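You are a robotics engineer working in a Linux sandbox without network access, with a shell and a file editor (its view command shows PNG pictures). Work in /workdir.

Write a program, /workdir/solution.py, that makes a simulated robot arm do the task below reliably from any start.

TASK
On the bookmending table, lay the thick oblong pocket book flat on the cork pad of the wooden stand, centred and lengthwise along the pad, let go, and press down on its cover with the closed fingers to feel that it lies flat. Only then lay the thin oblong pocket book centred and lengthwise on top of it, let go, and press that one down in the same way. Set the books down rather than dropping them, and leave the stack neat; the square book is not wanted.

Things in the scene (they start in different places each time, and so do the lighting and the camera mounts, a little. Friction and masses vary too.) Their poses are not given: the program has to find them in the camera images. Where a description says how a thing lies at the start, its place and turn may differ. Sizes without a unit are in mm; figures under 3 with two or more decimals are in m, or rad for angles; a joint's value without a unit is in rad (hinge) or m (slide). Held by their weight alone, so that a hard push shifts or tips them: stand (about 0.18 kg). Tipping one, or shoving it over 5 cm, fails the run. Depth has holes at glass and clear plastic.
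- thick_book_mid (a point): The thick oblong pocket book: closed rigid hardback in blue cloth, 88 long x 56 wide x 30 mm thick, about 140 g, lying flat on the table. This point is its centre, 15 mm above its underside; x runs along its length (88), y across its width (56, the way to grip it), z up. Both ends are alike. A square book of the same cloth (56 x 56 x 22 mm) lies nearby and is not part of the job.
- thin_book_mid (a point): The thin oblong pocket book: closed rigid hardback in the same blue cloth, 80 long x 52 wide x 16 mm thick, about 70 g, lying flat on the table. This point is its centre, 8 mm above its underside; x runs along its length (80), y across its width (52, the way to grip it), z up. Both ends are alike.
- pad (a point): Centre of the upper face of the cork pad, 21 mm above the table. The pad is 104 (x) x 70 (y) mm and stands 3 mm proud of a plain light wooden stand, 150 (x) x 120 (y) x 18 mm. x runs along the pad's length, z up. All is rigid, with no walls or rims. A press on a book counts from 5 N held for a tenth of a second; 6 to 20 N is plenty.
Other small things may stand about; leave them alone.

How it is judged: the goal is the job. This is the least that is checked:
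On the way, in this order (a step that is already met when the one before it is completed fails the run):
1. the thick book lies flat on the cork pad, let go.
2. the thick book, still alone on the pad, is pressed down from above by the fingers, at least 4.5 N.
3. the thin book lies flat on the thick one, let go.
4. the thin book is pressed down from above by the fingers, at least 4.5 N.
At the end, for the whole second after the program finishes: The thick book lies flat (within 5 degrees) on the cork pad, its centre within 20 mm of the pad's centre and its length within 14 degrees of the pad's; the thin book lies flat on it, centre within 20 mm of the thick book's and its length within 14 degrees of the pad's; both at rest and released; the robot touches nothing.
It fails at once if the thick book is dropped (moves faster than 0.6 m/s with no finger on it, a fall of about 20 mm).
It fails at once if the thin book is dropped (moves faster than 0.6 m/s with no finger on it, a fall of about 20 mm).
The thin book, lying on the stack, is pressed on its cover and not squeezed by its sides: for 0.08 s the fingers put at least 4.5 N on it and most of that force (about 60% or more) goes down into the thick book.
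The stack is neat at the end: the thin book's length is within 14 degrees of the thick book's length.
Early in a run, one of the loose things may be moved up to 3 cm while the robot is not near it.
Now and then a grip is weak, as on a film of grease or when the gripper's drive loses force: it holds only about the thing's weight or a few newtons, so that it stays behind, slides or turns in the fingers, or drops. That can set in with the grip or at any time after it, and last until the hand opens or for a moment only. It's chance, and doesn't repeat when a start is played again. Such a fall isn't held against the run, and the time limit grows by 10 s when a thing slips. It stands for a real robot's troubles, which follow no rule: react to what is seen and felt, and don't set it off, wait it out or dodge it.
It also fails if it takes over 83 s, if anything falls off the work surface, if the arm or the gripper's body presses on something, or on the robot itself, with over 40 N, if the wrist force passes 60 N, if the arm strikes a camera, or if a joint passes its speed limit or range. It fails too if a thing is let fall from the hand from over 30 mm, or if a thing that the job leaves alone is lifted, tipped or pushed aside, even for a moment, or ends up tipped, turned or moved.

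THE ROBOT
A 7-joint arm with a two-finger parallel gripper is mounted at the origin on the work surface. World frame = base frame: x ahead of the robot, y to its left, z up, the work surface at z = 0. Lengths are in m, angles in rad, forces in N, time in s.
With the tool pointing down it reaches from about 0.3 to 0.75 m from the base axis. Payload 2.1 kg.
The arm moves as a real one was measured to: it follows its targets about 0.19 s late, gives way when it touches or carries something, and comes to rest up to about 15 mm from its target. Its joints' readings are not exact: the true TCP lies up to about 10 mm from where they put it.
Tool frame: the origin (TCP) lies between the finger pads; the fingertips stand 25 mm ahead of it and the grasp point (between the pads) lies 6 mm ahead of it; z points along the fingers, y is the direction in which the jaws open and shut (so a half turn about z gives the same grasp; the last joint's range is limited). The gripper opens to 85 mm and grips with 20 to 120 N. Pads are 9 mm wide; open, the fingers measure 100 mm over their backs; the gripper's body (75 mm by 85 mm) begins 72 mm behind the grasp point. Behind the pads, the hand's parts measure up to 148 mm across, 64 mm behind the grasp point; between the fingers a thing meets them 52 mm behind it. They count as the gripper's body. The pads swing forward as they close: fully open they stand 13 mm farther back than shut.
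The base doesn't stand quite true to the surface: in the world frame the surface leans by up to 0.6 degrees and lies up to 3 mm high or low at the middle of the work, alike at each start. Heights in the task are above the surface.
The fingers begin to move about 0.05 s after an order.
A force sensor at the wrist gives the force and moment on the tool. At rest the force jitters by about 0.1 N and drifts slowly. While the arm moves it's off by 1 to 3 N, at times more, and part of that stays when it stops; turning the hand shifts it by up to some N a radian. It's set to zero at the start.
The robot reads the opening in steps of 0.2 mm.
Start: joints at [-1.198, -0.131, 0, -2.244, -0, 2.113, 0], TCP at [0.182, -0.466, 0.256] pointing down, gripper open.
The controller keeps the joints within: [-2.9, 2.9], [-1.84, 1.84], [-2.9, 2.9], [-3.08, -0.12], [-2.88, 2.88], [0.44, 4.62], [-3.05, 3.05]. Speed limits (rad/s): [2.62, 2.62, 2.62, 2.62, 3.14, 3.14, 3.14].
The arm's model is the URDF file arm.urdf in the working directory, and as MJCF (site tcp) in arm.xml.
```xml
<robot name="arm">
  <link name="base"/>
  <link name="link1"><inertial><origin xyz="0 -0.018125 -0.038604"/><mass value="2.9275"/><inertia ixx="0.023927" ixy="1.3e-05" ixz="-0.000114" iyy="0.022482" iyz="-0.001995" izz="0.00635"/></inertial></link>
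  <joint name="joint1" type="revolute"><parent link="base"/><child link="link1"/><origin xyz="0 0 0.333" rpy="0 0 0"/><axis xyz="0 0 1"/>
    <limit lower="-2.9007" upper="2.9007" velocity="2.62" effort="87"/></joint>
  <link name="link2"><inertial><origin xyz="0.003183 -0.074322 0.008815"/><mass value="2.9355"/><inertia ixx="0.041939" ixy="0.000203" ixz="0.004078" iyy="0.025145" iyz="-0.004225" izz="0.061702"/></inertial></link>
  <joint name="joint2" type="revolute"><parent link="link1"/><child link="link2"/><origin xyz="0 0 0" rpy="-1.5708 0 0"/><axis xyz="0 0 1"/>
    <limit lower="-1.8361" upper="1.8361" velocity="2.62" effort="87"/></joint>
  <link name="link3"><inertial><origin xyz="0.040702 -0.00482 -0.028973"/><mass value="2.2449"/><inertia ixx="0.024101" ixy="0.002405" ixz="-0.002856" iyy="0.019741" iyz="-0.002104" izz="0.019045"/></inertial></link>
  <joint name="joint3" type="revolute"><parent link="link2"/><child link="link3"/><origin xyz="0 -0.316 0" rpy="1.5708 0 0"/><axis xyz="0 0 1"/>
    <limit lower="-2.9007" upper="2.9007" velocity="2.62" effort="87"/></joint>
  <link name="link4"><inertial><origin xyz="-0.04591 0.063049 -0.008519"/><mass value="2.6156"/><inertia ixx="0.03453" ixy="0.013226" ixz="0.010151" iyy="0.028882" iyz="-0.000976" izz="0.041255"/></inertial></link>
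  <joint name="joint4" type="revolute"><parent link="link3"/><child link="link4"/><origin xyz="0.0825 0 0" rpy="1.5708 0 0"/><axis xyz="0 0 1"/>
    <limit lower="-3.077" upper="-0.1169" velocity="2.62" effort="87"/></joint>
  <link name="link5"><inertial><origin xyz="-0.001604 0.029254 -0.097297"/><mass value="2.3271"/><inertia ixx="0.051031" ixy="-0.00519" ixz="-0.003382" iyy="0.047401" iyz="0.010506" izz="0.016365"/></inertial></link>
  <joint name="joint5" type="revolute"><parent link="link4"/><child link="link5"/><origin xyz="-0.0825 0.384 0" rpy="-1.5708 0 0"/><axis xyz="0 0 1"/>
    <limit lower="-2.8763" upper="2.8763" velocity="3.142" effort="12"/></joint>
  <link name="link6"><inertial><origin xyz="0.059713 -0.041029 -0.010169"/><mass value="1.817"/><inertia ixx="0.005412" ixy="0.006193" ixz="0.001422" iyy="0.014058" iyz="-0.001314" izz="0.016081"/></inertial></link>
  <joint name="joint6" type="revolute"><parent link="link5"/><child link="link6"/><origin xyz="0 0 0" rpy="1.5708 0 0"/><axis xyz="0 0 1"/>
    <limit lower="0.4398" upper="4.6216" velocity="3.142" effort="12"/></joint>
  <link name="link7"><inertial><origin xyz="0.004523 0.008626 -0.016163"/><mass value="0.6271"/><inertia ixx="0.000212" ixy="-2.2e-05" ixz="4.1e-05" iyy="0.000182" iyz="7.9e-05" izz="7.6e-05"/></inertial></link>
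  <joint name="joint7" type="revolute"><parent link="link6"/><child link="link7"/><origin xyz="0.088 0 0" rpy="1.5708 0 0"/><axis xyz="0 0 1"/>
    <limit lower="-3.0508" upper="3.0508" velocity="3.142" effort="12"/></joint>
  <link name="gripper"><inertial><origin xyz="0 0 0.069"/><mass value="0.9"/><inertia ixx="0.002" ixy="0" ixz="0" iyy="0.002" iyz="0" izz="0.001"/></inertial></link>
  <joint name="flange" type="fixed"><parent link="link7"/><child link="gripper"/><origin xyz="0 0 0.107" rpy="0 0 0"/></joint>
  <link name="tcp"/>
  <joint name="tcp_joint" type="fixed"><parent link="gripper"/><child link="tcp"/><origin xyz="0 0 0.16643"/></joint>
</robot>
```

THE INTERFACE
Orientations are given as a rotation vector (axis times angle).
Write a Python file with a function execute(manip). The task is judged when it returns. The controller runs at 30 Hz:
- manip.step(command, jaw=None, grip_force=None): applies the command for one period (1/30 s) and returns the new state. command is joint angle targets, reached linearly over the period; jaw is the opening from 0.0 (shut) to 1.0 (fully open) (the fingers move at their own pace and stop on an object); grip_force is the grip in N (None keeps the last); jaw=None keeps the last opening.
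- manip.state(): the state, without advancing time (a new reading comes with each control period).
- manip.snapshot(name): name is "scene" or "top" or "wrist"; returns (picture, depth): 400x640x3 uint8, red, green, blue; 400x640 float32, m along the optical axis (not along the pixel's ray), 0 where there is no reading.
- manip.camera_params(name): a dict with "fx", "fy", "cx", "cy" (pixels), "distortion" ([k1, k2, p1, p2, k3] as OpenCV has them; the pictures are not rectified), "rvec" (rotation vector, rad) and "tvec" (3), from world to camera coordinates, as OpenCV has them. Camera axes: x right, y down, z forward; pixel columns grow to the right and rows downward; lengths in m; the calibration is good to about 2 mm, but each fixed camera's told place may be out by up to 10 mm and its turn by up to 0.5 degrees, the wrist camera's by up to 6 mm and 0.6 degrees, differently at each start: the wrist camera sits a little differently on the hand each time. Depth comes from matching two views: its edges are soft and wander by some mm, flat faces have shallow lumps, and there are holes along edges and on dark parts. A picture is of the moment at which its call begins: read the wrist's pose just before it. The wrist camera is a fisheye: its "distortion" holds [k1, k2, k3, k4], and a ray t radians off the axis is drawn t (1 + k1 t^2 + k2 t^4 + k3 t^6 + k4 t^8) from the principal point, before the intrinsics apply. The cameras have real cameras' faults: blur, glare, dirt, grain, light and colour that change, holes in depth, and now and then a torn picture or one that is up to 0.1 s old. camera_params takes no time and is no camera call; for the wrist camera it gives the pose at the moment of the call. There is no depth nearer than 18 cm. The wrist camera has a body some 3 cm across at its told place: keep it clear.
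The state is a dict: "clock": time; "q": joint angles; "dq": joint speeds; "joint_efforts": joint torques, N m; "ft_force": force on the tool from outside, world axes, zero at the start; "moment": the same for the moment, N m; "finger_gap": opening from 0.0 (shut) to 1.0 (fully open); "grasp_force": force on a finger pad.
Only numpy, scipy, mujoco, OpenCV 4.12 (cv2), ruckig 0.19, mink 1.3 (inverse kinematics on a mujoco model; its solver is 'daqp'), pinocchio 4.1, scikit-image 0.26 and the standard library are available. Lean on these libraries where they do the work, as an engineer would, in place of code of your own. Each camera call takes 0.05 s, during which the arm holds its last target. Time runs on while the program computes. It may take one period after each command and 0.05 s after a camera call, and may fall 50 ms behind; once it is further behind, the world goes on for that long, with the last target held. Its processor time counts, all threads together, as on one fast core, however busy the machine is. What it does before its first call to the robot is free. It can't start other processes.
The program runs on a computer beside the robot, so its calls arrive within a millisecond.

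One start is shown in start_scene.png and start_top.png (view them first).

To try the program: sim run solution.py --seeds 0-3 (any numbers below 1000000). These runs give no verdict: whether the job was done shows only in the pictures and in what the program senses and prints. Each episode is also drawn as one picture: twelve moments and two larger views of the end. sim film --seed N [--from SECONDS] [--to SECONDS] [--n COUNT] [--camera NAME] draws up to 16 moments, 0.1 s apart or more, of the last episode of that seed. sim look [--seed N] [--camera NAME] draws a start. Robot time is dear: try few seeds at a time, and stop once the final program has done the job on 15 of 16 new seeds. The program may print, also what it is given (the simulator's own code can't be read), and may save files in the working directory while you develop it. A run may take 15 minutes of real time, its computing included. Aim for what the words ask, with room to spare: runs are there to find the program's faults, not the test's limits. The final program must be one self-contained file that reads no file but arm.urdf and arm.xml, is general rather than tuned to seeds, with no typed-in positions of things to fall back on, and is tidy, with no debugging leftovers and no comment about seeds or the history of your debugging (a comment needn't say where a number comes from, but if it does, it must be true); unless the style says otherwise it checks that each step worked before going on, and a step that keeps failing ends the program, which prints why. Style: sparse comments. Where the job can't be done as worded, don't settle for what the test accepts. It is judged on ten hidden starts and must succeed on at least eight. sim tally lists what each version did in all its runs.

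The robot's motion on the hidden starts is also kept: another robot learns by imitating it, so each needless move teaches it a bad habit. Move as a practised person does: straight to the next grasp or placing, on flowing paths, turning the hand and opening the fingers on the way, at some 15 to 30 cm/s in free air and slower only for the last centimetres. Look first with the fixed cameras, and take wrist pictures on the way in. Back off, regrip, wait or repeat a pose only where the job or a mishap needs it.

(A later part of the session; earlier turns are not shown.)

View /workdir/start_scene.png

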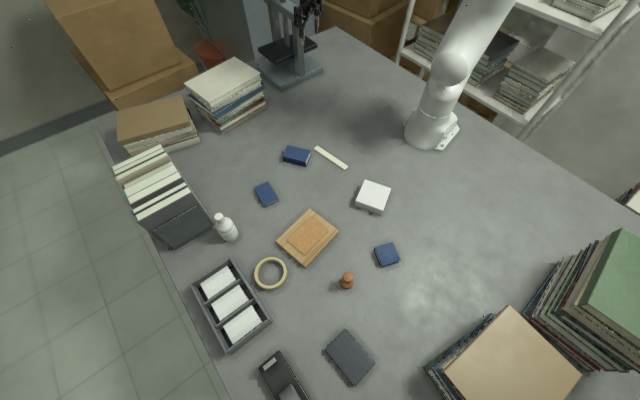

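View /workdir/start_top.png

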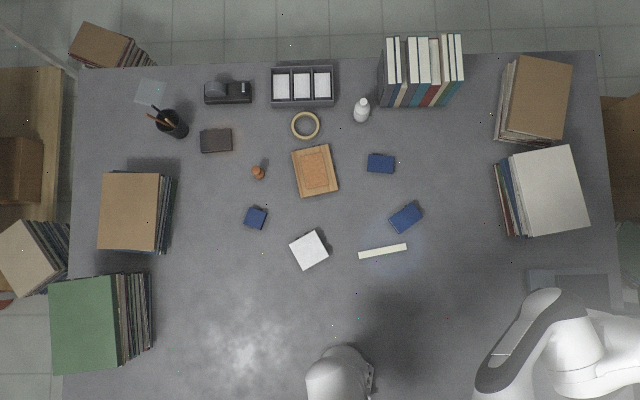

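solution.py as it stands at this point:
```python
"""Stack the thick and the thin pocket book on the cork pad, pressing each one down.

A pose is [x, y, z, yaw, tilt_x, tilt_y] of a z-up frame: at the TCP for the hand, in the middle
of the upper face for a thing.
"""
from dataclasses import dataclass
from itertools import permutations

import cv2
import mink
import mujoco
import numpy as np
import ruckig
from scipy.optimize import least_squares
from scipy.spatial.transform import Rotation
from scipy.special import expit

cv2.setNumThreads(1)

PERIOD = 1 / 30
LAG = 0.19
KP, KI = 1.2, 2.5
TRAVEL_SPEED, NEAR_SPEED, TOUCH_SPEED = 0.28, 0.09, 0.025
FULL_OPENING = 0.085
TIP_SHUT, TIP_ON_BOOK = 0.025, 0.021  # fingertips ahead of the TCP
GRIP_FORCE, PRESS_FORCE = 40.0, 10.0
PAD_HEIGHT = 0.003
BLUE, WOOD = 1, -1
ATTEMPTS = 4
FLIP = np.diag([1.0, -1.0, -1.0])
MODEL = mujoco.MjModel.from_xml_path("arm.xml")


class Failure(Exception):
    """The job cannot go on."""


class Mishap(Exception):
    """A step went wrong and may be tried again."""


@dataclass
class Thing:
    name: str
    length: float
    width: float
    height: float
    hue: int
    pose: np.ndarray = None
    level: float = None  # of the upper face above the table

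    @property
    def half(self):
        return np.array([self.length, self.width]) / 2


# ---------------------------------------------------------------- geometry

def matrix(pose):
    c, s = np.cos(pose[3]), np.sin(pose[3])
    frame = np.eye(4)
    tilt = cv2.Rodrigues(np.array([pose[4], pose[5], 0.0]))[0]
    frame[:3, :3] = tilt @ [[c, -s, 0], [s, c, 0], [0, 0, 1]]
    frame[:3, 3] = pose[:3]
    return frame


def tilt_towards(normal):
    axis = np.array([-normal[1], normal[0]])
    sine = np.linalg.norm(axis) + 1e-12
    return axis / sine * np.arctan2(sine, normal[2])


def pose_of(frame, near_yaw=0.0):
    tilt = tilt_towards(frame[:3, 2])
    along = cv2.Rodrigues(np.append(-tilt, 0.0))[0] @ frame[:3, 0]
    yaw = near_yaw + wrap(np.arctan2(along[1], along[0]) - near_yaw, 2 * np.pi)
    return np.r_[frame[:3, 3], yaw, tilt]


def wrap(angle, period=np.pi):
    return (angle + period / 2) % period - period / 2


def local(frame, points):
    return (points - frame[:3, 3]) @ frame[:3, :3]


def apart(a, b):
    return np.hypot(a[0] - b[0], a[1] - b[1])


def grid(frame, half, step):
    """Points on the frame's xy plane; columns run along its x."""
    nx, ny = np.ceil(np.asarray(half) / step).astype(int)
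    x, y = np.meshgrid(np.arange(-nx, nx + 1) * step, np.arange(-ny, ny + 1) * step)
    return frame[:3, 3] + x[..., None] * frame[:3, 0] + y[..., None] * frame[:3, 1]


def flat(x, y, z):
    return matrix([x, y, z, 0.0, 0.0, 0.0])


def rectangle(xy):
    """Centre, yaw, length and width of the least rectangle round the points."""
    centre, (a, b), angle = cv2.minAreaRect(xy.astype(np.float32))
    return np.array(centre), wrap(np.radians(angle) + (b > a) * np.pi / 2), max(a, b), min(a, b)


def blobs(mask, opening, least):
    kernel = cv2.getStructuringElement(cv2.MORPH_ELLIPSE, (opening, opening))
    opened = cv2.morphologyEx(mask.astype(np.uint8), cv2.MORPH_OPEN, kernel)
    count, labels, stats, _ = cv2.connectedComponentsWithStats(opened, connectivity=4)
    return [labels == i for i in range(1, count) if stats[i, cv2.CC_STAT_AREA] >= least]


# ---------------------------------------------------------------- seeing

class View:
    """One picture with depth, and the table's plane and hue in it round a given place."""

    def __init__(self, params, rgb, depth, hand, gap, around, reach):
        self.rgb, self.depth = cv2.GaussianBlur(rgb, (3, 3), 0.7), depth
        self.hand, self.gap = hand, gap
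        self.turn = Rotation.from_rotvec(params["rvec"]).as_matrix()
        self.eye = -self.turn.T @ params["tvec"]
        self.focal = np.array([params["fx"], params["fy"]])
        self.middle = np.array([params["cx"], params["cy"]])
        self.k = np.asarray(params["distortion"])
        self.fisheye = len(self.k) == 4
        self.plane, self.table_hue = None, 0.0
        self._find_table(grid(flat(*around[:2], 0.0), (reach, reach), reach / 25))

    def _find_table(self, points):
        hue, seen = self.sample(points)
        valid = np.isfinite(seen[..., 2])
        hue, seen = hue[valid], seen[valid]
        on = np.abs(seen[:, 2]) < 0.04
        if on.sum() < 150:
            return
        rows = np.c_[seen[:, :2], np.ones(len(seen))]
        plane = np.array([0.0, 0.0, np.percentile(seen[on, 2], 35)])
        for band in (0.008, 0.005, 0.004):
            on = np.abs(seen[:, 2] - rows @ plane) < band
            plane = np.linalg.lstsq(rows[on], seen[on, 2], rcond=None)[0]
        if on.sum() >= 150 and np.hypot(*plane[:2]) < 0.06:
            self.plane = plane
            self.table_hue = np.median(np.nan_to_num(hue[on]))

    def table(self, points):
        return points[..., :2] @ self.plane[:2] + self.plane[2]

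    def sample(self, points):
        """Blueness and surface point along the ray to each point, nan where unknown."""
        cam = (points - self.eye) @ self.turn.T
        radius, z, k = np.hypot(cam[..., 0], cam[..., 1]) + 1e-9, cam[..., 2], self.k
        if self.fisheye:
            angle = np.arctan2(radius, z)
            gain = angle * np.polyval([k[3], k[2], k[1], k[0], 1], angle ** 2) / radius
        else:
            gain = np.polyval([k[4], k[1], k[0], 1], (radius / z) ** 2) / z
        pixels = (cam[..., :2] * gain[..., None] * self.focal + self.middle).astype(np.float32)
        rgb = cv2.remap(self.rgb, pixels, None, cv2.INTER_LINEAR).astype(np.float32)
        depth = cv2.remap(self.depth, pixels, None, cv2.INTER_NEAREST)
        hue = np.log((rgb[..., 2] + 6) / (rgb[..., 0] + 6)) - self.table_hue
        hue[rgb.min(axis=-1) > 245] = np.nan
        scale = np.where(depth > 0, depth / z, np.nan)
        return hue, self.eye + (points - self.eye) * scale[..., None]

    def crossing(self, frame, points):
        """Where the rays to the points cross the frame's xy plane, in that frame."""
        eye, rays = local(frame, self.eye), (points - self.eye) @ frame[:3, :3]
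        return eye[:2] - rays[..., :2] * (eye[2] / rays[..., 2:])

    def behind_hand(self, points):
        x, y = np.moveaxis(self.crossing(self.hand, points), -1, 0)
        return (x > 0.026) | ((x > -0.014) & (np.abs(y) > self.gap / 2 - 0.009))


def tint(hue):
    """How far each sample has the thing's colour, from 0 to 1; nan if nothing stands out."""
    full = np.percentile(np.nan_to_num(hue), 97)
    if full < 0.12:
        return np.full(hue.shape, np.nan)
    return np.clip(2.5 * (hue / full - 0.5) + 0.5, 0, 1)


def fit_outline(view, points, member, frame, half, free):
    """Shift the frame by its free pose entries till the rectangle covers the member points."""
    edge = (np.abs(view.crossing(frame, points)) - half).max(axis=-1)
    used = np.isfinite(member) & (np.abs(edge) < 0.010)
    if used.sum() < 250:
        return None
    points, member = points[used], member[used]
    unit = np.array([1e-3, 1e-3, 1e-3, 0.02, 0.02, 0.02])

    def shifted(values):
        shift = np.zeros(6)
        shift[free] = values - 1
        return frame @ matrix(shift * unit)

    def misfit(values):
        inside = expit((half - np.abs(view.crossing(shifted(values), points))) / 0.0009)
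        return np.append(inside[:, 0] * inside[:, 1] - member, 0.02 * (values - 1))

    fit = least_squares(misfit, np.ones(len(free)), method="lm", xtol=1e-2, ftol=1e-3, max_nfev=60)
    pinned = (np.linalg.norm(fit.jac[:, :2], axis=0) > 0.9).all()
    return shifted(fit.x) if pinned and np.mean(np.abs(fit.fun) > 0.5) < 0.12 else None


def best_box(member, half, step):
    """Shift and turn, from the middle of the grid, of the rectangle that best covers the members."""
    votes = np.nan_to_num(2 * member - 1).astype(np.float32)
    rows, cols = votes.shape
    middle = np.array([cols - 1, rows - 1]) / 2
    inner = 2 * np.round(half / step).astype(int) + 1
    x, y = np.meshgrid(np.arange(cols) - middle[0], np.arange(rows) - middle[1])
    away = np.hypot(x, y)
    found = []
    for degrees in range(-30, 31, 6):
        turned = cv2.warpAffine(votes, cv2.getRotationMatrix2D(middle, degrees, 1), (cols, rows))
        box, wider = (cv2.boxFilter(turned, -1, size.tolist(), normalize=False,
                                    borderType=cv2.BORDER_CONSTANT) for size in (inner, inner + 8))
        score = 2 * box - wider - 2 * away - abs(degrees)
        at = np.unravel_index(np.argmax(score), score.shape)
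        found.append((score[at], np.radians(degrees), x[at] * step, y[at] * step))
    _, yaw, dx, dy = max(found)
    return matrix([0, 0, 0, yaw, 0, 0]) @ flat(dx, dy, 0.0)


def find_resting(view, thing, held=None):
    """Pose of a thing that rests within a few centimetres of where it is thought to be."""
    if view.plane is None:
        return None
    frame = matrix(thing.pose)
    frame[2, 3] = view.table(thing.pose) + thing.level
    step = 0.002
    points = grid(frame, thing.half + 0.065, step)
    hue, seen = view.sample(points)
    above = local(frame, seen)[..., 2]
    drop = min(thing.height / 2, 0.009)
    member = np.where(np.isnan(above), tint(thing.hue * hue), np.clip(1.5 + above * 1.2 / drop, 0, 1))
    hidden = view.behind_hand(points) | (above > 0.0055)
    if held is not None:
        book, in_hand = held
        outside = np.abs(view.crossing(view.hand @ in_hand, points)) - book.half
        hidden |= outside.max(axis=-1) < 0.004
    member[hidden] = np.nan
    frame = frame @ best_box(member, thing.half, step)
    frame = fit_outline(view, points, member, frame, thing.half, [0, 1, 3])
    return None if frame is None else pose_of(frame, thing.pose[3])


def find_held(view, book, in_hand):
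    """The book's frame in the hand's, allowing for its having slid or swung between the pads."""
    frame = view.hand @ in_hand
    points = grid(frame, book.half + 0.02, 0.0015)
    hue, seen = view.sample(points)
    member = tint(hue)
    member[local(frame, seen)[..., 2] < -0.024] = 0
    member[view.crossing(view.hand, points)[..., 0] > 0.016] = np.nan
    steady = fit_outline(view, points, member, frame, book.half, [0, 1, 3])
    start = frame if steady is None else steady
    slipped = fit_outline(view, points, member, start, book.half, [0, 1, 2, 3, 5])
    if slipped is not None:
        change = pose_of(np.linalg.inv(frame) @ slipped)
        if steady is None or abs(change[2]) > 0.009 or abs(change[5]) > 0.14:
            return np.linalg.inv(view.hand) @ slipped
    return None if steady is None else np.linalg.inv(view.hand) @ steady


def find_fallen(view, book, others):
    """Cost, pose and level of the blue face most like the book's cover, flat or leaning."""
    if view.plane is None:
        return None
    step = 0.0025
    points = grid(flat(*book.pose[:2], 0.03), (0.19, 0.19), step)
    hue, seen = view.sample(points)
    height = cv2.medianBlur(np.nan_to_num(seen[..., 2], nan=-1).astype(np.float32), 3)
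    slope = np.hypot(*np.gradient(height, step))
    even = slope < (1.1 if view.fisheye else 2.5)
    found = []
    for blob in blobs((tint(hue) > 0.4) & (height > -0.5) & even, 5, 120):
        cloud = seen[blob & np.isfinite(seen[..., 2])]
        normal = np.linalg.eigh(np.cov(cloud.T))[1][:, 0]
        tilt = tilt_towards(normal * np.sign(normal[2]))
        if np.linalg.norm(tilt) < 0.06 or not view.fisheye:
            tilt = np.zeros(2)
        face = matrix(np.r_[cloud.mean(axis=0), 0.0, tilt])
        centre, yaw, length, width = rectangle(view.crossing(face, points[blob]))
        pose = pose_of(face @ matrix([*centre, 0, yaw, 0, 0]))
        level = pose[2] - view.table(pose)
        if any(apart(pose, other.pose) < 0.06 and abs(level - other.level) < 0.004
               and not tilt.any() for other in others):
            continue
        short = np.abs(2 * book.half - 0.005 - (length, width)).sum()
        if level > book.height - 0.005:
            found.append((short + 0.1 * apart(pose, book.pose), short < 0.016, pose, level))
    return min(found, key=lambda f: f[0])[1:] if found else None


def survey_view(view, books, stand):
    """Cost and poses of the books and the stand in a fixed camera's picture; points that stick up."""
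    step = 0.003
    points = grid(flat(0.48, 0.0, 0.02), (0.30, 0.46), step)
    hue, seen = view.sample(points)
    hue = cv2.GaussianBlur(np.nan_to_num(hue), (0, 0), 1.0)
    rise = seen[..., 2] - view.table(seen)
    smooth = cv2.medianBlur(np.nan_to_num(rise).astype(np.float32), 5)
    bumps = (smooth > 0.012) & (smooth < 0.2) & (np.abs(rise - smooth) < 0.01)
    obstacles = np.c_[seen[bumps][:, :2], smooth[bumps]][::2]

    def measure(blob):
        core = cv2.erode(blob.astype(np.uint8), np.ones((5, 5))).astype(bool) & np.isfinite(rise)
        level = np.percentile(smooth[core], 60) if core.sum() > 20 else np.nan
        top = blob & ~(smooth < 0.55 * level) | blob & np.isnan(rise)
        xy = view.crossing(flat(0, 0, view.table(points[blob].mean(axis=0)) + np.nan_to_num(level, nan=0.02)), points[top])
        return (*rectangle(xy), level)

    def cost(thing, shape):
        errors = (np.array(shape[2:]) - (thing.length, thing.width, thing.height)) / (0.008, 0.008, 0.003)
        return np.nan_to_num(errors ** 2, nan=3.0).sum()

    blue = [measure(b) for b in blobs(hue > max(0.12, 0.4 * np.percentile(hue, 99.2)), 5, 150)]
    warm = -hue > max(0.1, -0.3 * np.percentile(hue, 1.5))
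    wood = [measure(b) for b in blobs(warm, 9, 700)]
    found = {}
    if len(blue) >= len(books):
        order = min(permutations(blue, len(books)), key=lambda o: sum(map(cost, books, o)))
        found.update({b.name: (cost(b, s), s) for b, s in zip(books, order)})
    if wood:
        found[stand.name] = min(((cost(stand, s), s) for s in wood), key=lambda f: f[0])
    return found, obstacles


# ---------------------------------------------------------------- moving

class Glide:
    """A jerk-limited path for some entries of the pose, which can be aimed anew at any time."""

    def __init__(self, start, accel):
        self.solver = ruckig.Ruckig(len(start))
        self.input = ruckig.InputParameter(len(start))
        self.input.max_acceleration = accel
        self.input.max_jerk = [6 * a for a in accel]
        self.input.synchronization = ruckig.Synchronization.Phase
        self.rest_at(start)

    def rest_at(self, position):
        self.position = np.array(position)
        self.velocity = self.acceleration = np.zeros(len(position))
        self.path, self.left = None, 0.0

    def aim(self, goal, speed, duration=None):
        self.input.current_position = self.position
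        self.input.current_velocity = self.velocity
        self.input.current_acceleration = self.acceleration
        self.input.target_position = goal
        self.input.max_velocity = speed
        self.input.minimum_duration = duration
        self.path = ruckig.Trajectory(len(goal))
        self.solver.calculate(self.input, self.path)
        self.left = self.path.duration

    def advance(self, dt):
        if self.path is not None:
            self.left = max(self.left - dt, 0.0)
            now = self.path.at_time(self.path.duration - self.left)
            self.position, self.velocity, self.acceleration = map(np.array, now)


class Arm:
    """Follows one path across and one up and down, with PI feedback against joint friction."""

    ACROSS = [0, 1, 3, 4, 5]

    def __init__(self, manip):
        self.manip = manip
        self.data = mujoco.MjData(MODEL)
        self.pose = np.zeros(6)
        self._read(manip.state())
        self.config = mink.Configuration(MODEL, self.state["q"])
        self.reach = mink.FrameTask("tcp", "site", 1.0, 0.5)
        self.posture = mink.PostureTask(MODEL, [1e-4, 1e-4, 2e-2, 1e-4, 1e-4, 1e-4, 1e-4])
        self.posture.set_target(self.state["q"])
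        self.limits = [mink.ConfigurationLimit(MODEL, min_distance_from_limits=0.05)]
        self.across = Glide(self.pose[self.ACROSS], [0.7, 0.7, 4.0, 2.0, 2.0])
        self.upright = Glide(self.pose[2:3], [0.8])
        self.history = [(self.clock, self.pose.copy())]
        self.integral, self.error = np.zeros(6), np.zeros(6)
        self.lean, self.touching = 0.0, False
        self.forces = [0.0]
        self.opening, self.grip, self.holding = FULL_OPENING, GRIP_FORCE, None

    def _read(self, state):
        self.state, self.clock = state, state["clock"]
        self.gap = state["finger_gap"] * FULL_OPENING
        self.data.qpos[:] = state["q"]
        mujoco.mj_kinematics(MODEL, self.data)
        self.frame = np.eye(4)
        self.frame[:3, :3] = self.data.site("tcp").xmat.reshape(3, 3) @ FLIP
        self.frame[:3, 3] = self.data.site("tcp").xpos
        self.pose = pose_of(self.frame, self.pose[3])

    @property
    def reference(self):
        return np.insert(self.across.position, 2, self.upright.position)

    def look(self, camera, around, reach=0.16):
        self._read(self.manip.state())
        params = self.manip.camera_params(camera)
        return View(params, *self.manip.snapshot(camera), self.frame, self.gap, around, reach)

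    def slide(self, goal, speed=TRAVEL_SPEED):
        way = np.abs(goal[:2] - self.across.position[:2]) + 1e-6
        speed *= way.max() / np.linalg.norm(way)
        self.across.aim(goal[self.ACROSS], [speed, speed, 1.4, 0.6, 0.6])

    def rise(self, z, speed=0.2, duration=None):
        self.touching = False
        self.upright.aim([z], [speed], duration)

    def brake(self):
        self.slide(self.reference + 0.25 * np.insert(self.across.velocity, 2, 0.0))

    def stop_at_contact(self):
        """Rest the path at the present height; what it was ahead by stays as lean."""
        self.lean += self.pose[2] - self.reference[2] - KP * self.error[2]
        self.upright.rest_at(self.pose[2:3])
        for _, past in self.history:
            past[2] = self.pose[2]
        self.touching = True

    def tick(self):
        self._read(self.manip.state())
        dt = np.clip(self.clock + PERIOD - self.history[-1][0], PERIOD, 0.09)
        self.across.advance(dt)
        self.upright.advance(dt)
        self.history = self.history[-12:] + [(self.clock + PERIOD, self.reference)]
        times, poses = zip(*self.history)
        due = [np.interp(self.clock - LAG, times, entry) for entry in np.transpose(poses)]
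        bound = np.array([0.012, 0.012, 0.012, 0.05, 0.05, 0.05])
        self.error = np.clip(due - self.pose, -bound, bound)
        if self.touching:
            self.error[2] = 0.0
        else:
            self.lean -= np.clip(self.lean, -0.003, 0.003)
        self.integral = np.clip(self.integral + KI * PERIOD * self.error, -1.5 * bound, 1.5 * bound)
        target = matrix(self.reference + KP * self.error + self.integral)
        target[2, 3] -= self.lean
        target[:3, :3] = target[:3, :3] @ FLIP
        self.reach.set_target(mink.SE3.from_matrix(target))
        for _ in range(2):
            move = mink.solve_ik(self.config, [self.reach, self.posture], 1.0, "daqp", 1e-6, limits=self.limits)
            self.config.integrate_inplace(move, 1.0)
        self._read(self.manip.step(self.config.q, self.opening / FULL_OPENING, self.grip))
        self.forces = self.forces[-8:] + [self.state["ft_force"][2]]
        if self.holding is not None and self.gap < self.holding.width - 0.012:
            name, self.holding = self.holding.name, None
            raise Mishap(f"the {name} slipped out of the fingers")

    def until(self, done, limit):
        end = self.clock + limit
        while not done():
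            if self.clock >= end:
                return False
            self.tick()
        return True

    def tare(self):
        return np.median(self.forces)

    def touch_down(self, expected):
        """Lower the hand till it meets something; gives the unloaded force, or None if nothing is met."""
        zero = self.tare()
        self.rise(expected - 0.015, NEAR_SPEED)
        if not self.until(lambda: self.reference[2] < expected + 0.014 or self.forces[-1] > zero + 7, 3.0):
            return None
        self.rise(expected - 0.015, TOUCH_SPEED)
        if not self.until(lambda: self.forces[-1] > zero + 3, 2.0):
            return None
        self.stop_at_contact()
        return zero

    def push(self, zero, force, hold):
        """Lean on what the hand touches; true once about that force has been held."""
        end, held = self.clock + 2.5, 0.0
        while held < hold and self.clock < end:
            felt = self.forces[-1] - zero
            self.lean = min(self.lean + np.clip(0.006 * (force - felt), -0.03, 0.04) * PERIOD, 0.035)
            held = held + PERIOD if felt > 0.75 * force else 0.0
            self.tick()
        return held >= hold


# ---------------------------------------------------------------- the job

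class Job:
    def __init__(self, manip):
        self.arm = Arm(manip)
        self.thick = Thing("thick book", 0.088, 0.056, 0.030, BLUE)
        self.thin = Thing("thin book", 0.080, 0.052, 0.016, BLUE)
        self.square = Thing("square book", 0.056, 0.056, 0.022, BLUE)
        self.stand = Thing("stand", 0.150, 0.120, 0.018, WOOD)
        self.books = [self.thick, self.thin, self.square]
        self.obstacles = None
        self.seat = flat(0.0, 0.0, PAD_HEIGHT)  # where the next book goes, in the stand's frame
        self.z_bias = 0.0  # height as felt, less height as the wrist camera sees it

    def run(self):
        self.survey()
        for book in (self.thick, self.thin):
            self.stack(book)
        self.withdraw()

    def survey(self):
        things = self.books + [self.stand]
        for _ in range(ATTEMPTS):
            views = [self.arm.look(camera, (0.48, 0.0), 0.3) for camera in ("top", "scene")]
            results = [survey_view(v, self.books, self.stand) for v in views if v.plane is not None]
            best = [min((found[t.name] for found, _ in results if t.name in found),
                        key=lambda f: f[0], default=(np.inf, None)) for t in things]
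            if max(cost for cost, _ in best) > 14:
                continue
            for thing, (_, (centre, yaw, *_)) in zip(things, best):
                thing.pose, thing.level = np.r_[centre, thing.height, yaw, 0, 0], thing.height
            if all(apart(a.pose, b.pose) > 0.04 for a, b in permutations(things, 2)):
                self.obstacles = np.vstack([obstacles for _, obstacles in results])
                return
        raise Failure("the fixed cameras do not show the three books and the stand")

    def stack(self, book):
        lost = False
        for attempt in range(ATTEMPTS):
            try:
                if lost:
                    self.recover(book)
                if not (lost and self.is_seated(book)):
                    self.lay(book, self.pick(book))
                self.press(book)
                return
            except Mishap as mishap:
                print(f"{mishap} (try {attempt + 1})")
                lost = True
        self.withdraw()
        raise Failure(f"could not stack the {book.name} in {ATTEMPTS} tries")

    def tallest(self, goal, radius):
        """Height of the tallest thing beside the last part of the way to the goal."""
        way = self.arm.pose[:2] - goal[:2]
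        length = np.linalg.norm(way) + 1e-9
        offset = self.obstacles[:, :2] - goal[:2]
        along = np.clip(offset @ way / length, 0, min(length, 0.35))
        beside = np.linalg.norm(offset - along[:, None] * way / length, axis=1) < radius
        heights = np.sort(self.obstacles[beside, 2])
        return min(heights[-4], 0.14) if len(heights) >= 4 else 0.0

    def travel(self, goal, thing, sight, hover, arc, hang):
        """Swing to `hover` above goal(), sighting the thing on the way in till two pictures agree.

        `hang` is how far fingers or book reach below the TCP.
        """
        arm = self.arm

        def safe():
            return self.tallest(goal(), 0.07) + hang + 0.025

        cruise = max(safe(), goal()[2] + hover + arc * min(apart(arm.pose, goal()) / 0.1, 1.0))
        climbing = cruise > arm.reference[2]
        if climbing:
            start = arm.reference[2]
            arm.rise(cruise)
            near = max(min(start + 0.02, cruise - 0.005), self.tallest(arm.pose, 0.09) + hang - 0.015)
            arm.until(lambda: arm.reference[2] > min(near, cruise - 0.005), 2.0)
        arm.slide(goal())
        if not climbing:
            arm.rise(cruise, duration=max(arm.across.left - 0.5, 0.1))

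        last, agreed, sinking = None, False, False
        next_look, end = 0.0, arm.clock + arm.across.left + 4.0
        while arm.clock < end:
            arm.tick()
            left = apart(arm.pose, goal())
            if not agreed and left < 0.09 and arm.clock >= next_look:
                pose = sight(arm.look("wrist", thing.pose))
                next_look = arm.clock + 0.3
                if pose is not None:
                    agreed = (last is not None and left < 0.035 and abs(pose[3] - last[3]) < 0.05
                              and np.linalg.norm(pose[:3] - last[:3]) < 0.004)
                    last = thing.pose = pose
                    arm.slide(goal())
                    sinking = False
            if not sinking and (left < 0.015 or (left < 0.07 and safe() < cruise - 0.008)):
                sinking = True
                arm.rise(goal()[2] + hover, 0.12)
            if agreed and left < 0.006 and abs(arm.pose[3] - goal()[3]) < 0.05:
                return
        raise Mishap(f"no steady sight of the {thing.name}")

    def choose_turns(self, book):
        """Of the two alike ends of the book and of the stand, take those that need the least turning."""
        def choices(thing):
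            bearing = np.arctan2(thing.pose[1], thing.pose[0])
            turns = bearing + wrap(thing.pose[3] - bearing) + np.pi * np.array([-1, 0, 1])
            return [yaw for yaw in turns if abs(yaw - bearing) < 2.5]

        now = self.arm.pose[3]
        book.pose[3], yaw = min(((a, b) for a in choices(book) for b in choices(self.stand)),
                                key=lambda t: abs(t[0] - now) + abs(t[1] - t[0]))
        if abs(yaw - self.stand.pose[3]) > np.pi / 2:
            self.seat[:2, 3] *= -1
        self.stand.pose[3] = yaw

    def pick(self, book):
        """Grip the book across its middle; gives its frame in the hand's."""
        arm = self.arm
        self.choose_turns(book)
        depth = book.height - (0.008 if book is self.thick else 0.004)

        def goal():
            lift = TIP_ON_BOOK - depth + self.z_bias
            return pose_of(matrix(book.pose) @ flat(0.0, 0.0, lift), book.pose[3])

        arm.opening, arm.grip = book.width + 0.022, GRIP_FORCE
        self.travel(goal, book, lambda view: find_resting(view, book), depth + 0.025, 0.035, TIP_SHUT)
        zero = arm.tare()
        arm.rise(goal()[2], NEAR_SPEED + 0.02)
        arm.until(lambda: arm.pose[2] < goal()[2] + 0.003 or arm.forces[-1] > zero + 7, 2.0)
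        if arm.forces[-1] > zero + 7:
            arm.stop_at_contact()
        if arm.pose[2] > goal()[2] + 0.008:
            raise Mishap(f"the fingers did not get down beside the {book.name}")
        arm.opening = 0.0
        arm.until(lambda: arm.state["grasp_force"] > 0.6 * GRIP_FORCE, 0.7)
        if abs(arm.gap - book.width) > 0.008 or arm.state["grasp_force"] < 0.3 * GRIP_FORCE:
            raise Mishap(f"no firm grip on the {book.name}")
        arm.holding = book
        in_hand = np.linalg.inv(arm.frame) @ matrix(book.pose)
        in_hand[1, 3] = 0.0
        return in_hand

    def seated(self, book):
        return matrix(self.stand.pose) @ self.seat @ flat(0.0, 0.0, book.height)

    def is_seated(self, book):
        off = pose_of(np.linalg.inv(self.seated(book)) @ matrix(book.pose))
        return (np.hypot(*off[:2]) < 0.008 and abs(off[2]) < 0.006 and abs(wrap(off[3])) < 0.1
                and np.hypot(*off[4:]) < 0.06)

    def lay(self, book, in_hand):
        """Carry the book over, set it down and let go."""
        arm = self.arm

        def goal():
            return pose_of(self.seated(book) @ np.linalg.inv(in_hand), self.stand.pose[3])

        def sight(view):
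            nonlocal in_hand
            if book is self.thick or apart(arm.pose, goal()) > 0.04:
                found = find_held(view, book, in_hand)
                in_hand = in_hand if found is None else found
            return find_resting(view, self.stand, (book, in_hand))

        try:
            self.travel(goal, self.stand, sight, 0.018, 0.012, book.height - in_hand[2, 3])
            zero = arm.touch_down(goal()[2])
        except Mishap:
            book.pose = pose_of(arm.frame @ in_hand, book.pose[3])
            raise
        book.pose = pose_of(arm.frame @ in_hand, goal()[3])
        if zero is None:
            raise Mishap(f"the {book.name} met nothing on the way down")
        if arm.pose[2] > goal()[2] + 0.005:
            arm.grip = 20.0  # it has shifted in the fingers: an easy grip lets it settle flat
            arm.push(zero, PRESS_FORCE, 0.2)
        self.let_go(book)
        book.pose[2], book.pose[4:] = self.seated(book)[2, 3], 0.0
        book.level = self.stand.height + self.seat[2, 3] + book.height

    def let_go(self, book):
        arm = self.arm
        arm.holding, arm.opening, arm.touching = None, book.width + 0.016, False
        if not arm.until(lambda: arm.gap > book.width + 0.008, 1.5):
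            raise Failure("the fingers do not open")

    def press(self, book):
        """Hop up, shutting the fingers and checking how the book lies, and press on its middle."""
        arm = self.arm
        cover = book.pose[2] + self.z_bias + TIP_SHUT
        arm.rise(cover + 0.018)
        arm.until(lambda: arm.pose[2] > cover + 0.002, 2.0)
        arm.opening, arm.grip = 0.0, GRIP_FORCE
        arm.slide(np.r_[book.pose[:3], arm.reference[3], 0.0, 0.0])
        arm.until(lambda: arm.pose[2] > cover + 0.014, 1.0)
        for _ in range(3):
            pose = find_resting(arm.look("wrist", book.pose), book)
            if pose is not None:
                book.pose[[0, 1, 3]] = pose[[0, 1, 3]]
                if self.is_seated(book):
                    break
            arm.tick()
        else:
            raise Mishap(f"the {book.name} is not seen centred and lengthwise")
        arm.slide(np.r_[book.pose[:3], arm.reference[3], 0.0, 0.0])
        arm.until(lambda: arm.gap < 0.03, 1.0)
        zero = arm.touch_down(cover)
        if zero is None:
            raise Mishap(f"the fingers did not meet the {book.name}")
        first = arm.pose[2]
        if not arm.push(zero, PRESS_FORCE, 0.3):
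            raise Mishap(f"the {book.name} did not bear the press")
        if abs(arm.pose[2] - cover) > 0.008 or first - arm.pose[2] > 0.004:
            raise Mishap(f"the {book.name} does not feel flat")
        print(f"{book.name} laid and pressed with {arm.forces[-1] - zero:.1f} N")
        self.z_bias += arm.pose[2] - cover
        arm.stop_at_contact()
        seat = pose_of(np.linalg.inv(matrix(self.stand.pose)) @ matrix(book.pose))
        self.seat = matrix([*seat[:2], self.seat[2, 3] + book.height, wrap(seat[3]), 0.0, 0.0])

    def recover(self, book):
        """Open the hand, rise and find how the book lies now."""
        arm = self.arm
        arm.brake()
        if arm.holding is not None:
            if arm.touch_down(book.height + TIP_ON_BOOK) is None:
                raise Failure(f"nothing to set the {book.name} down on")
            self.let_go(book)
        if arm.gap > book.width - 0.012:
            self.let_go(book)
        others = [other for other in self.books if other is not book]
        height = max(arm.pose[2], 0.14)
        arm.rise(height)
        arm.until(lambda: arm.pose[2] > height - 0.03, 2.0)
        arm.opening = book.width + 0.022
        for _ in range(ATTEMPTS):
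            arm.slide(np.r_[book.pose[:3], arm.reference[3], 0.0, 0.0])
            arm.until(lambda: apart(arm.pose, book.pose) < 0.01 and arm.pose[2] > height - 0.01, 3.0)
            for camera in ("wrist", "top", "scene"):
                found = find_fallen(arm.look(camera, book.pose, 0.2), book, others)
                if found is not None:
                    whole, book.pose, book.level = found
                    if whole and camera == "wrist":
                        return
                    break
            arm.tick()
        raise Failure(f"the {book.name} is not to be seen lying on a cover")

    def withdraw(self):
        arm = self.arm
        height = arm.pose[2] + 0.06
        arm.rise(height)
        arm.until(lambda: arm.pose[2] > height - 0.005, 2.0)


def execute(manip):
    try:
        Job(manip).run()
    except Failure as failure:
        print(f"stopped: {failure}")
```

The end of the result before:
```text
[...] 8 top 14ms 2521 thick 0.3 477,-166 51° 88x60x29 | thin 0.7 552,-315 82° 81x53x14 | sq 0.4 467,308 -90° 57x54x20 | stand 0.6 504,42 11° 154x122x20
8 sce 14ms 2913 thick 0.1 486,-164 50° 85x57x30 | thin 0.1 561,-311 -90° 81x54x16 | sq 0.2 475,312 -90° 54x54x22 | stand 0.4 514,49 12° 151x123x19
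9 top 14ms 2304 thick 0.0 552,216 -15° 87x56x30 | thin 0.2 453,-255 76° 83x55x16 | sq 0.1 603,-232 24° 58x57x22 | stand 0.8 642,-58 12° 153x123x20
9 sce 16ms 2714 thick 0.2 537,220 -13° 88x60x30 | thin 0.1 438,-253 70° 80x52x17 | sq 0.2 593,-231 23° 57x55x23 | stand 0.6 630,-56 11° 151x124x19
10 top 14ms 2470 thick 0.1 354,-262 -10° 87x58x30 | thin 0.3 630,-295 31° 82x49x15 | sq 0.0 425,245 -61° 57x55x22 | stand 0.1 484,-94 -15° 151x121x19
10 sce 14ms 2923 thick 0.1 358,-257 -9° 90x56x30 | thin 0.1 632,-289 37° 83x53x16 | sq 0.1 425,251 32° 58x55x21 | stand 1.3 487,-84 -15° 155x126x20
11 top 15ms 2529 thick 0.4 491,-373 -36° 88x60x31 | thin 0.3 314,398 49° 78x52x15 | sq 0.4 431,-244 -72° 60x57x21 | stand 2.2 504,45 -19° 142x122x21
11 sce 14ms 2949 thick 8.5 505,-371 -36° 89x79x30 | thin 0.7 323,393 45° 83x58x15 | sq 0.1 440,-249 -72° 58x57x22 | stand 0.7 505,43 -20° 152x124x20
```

```bash
cd /workdir; sed -i 's/(0.30, 0.46), step/(0.30, 0.50), step/' solution.py
cat > dev/tail.py <<'E'

import pickle as _pk, time as _tm
_LOG=[];_PICS=[];_J=[]
def _f(p): return None if p is None else '[%.1f %.1f %.1f | %.1f %.1f %.1f]'%(*(p[:3]*1e3),*np.degrees(p[3:]))
def _wrap(name,fmt):
    fn=globals()[name]
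    def w(view,thing,*a):
        import copy
        _PICS.append((name,view,copy.deepcopy(thing),copy.deepcopy(a)))
        t=_tm.process_time();r=fn(view,thing,*a);t=_tm.process_time()-t
        print('  %.2f %s %s %s %.0fms hand %s'%(_J[0].arm.clock,name[5:],thing.name[:5],fmt(r),t*1e3,_f(pose_of(view.hand))));return r
    globals()[name]=w
_wrap('find_resting',_f);_wrap('find_held',lambda r:None if r is None else _f(pose_of(r)));_wrap('find_fallen',lambda r:r and (r[0],_f(r[1]),r[2]))
def _meth(c,name):
    fn=getattr(c,name)
    def w(s,*a):
        r=fn(s,*a);A=_J[0].arm
        print('%.2f %s done hand %s gap %.1f zb %.1f'%(A.clock,name,_f(A.pose),A.gap*1e3,_J[0].z_bias*1e3), _f(pose_of(r)) if name=='pick' else ('exp %.1f'%(a[0]*1e3) if name=='touch_down' else ''));return r
    setattr(c,name,w)
for _n in('pick','press','recover'):_meth(Job,_n)
_meth(Arm,'touch_down')
_t=Arm.tick
def _tick(s):
    if _FAULT: _FAULT(s)
    try:_t(s)
    finally:_LOG.append(dict(s.state,ref=s.reference,act=s.pose.copy(),lean=s.lean,cmd=s.config.q.copy()))
Arm.tick=_tick
def execute(manip):
    key=int(abs(manip.camera_params('top')['tvec'][0])*1e6);print('key',key)
    j=Job(manip);_J.append(j)
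    try:j.run()
    except Failure as e:print('stopped:',e)
    finally:
        A=j.arm
        P=[(n,vars(v),vars(t),a if n!='find_fallen' else None) for n,v,t,a in _PICS]
        P=[(n,v,t,[(vars(x[0]),x[1]) if isinstance(x,tuple) else x for x in a] if a else []) for n,v,t,a in P]
        _pk.dump((_LOG,P),open('/workdir/dev/r_%d.pkl'%key,'wb'))
_FAULT=None
E
cat > dev/go.sh <<'E'
cd /workdir; cat solution.py dev/tail.py $2 > dev/run.py; sim run dev/run.py --seeds $1 > dev/o.txt
python3 - <<'P'
import re,os
for s,k in re.findall(r'seed (\d+):.*?key (\d+)',open('dev/o.txt').read(),re.S):
    if os.path.exists(f'dev/r_{k}.pkl'): os.rename(f'dev/r_{k}.pkl',f'dev/run{s}.pkl')
P
cat dev/o.txt
E
bash dev/go.sh 0-1
```

```text
seed 0: ran (20.27 s)
  peaks (forces smoothed over 0.04 s; joint_speed as a share of its limit): {'wrist_N': 22.1, 'joint_speed': 0.6}
  printed:
    key 17420
      1.33 resting thick [408.3 -241.6 36.5 | -45.8 -0.0 0.0] 4ms hand [352.0 -285.9 106.3 | -51.0 0.3 0.3]
      1.65 resting thick [409.8 -240.9 37.3 | -46.1 -0.0 0.0] 4ms hand [402.6 -238.4 113.4 | -46.3 -0.5 -0.8]
    3.03 pick done hand [410.7 -240.8 30.0 | -46.0 0.2 0.3] gap 53.9 zb 0.0 [-0.6 0.0 7.3 | -0.1 0.1 -0.3]
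      4.70 held thick [1.7 0.0 5.4 | 1.5 0.3 -13.3] 4ms hand [488.3 -6.5 81.5 | -26.3 0.0 0.1]
      4.70 resting stand [537.8 63.0 26.2 | -19.8 -0.0 0.0] 12ms hand [488.3 -6.5 81.5 | -26.3 0.0 0.1]
      5.02 held thick [1.7 -0.1 5.4 | 1.4 0.3 -13.3] 4ms hand [515.9 51.5 79.4 | -21.1 -0.1 0.8]
      5.02 resting stand [538.5 64.3 27.1 | -19.9 -0.0 0.0] 11ms hand [515.9 51.5 79.4 | -21.1 -0.1 0.8]
    6.07 touch_down done hand [536.5 65.2 60.3 | -21.4 4.3 12.9] gap 53.5 zb 0.0 exp 55.2
      7.13 resting thick [535.2 65.5 59.1 | -21.8 -0.0 0.0] 8ms hand [536.9 66.8 100.1 | -21.0 4.9 12.3]
    8.12 touch_down done hand [527.6 65.1 82.5 | -21.2 0.2 -0.0] gap -0.0 zb 0.0 exp 85.1
    thick book laid and pressed with 9.5 N
    8.85 press done hand [534.8 65.8 82.7 | -21.2 0.1 -0.4] gap -0.0 zb -2.4 
      9.92 resting thin  [557.4 246.0 25.4 | -82.0 -0.0 0.0] 8ms hand [534.1 162.1 97.1 | -51.6 0.1 -0.1]
      10.23 resting thin  [556.3 246.2 26.3 | -81.9 -0.0 0.0] 8ms hand [541.6 225.6 94.7 | -75.3 -0.0 0.0]
    no firm grip on the thin book (try 1)
      12.25 fallen thin  (np.True_, '[555.3 246.3 26.5 | -81.5 -0.0 0.0]', np.float64(0.016121355923837344)) 4ms hand [559.4 245.9 134.9 | -82.0 0.1 -0.5]
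    12.25 recover done hand [559.4 245.9 134.9 | -82.0 0.1 -0.5] gap 73.3 zb -2.4 
      12.33 resting thin  [556.1 245.4 26.6 | -82.1 -0.0 0.0] 8ms hand [558.0 245.4 142.3 | -82.0 0.1 -0.6]
      12.65 resting thin  [555.6 246.3 26.7 | -81.4 -0.0 0.0] 8ms hand [552.1 243.3 129.7 | -82.0 -0.5 0.6]
    no firm grip on the thin book (try 2)
      14.53 fallen thin  (np.True_, '[555.6 246.1 26.5 | -81.3 -0.0 0.0]', np.float64(0.01612929845456228)) 4ms hand [558.3 247.2 135.2 | -81.5 0.2 -0.5]
    14.53 recover done hand [558.3 247.2 135.2 | -81.5 0.2 -0.5] gap 73.3 zb -2.4 
      14.62 resting thin  [554.9 245.0 28.2 | -81.2 -0.0 0.0] 8ms hand [556.8 246.5 142.5 | -81.5 0.2 -0.6]
      14.93 resting thin  [555.7 246.0 26.7 | -81.6 -0.0 0.0] 8ms hand [551.1 244.0 129.8 | -81.4 -0.3 0.6]
    no firm grip on the thin book (try 3)
      16.82 fallen thin  (np.True_, '[555.9 245.4 26.4 | -81.9 -0.0 0.0]', np.float64(0.015980713493486787)) 4ms hand [558.0 247.0 135.3 | -81.5 0.3 -0.5]
    16.82 recover done hand [558.0 247.0 135.3 | -81.5 0.3 -0.5] gap 73.3 zb -2.4 
      16.90 resting thin  [555.4 245.6 26.5 | -81.7 -0.0 0.0] 8ms hand [556.9 246.5 142.6 | -81.5 0.4 -0.5]
      17.22 resting thin  [555.9 246.5 26.5 | -81.7 -0.0 0.0] 8ms hand [551.5 244.1 129.6 | -81.7 -0.2 0.7]
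    no firm grip on the thin book (try 4)
    stopped: could not stack the thin book in 4 tries
seed 1: ran (25.07 s)
  peaks (forces smoothed over 0.04 s; joint_speed as a share of its limit): {'wrist_N': 21.64, 'joint_speed': 0.58}
  printed:
    key 41843
      3.23 resting thick [535.7 302.6 38.9 | -94.7 -0.0 0.0] 8ms hand [501.8 231.1 109.9 | -90.6 0.3 -0.5]
      3.55 resting thick [535.6 303.2 39.0 | -93.7 -0.0 0.0] 8ms hand [533.2 298.0 110.6 | -92.7 0.2 -0.2]
    4.60 pick done hand [536.5 303.5 35.7 | -94.0 -0.2 -0.0] gap 53.7 zb 0.0 [0.4 0.0 3.2 | 0.3 -0.0 0.2]
    the thick book slipped out of the fingers (try 1)
      6.57 fallen thick (np.True_, '[534.7 298.2 39.1 | -90.0 -0.0 0.0]', np.float64(0.030090530916922188)) 8ms hand [543.7 295.9 138.3 | -75.6 -0.1 -0.4]
    6.57 recover done hand [543.7 295.9 138.3 | -75.6 -0.1 -0.4] gap 78.0 zb 0.0 
      6.65 resting thick [534.5 299.9 39.0 | -91.9 -0.0 0.0] 8ms hand [544.9 303.4 142.5 | -77.9 0.2 -0.9]
      6.97 resting thick [534.4 300.2 39.2 | -91.3 -0.0 0.0] 4ms hand [536.1 301.2 133.3 | -81.0 -0.4 0.5]
    8.32 pick done hand [536.3 300.5 33.5 | -91.6 0.0 -0.2] gap 53.9 zb 0.0 [0.3 0.0 5.7 | 0.3 -0.2 -0.0]
      10.02 held thick [-1.4 -4.9 4.8 | 0.2 -0.3 -11.2] 8ms hand [596.8 127.2 111.0 | -18.0 0.2 -0.0]
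      10.02 resting stand None 8ms hand [596.8 127.2 111.0 | -18.0 0.2 -0.0]
      10.33 held thick [-1.3 -4.7 4.9 | 0.5 -0.3 -11.2] 8ms hand [619.5 85.8 114.4 | 7.2 0.2 -0.2]
      10.33 resting stand [637.6 37.1 27.1 | 17.5 -0.0 0.0] 8ms hand [619.5 85.8 114.4 | 7.2 0.2 -0.2]
      10.65 held thick [-1.1 -5.4 4.9 | 0.7 -0.3 -11.2] 8ms hand [626.3 43.4 90.0 | 18.2 0.1 1.5]
      10.65 resting stand [638.3 37.8 26.9 | 18.0 -0.0 0.0] 8ms hand [626.3 43.4 90.0 | 18.2 0.1 1.5]
    11.47 touch_down done hand [635.1 47.0 61.3 | 17.6 -2.9 11.5] gap 53.5 zb 0.0 exp 54.9
      13.13 resting thick [637.1 35.1 65.9 | 15.4 -0.0 0.0] 8ms hand [638.7 43.5 101.1 | 17.1 -3.1 10.4]
    14.05 touch_down done hand [630.5 34.4 83.6 | 17.3 -0.2 0.0] gap -0.0 zb 0.0 exp 84.9
    thick book laid and pressed with 9.5 N
    14.75 press done hand [635.9 34.9 84.0 | 17.3 -0.1 -0.3] gap -0.0 zb -0.8 
      15.98 resting thin  [657.4 -201.6 25.2 | 77.6 -0.0 0.0] 8ms hand [642.5 -105.7 98.4 | 53.7 -0.0 -0.1]
      16.30 resting thin  [657.3 -200.1 25.0 | 77.9 -0.0 0.0] 8ms hand [649.8 -175.9 96.1 | 72.7 -0.0 0.1]
    17.58 pick done hand [661.5 -199.9 33.2 | 78.3 -0.1 -0.5] gap 49.1 zb -0.8 [-1.1 0.0 -8.2 | -0.4 0.5 0.0]
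      18.92 held thin  [-3.2 -4.9 -8.9 | 2.0 0.7 -13.2] 8ms hand [650.4 -49.6 111.1 | 39.3 0.2 -0.2]
      18.92 resting stand [645.8 38.8 26.3 | 18.9 -0.0 0.0] 8ms hand [650.4 -49.6 111.1 | 39.3 0.2 -0.2]
      19.23 resting stand [645.9 38.4 27.0 | 18.6 -0.0 0.0] 12ms hand [633.7 23.5 116.7 | 20.5 -0.4 0.5]
    20.35 touch_down done hand [646.3 36.2 91.6 | 13.2 -4.1 13.4] gap 48.5 zb -0.8 exp 83.9
      21.52 resting thin  [644.4 36.0 75.4 | 15.5 -0.0 0.0] 8ms hand [651.0 41.4 114.7 | 14.0 -4.1 12.1]
    22.00 touch_down done hand [637.5 31.4 100.0 | 14.0 -0.9 2.0] gap -0.0 zb -0.8 exp 100.1
    thin book laid and pressed with 9.6 N
    23.03 press done hand [641.0 36.2 100.2 | 14.1 0.0 0.1] gap -0.0 zb -0.8 
seed 0 drawn, picture: /workdir/pics/film_15_0.png
seed 1 drawn, picture: /workdir/pics/film_15_1.png
2 run
```

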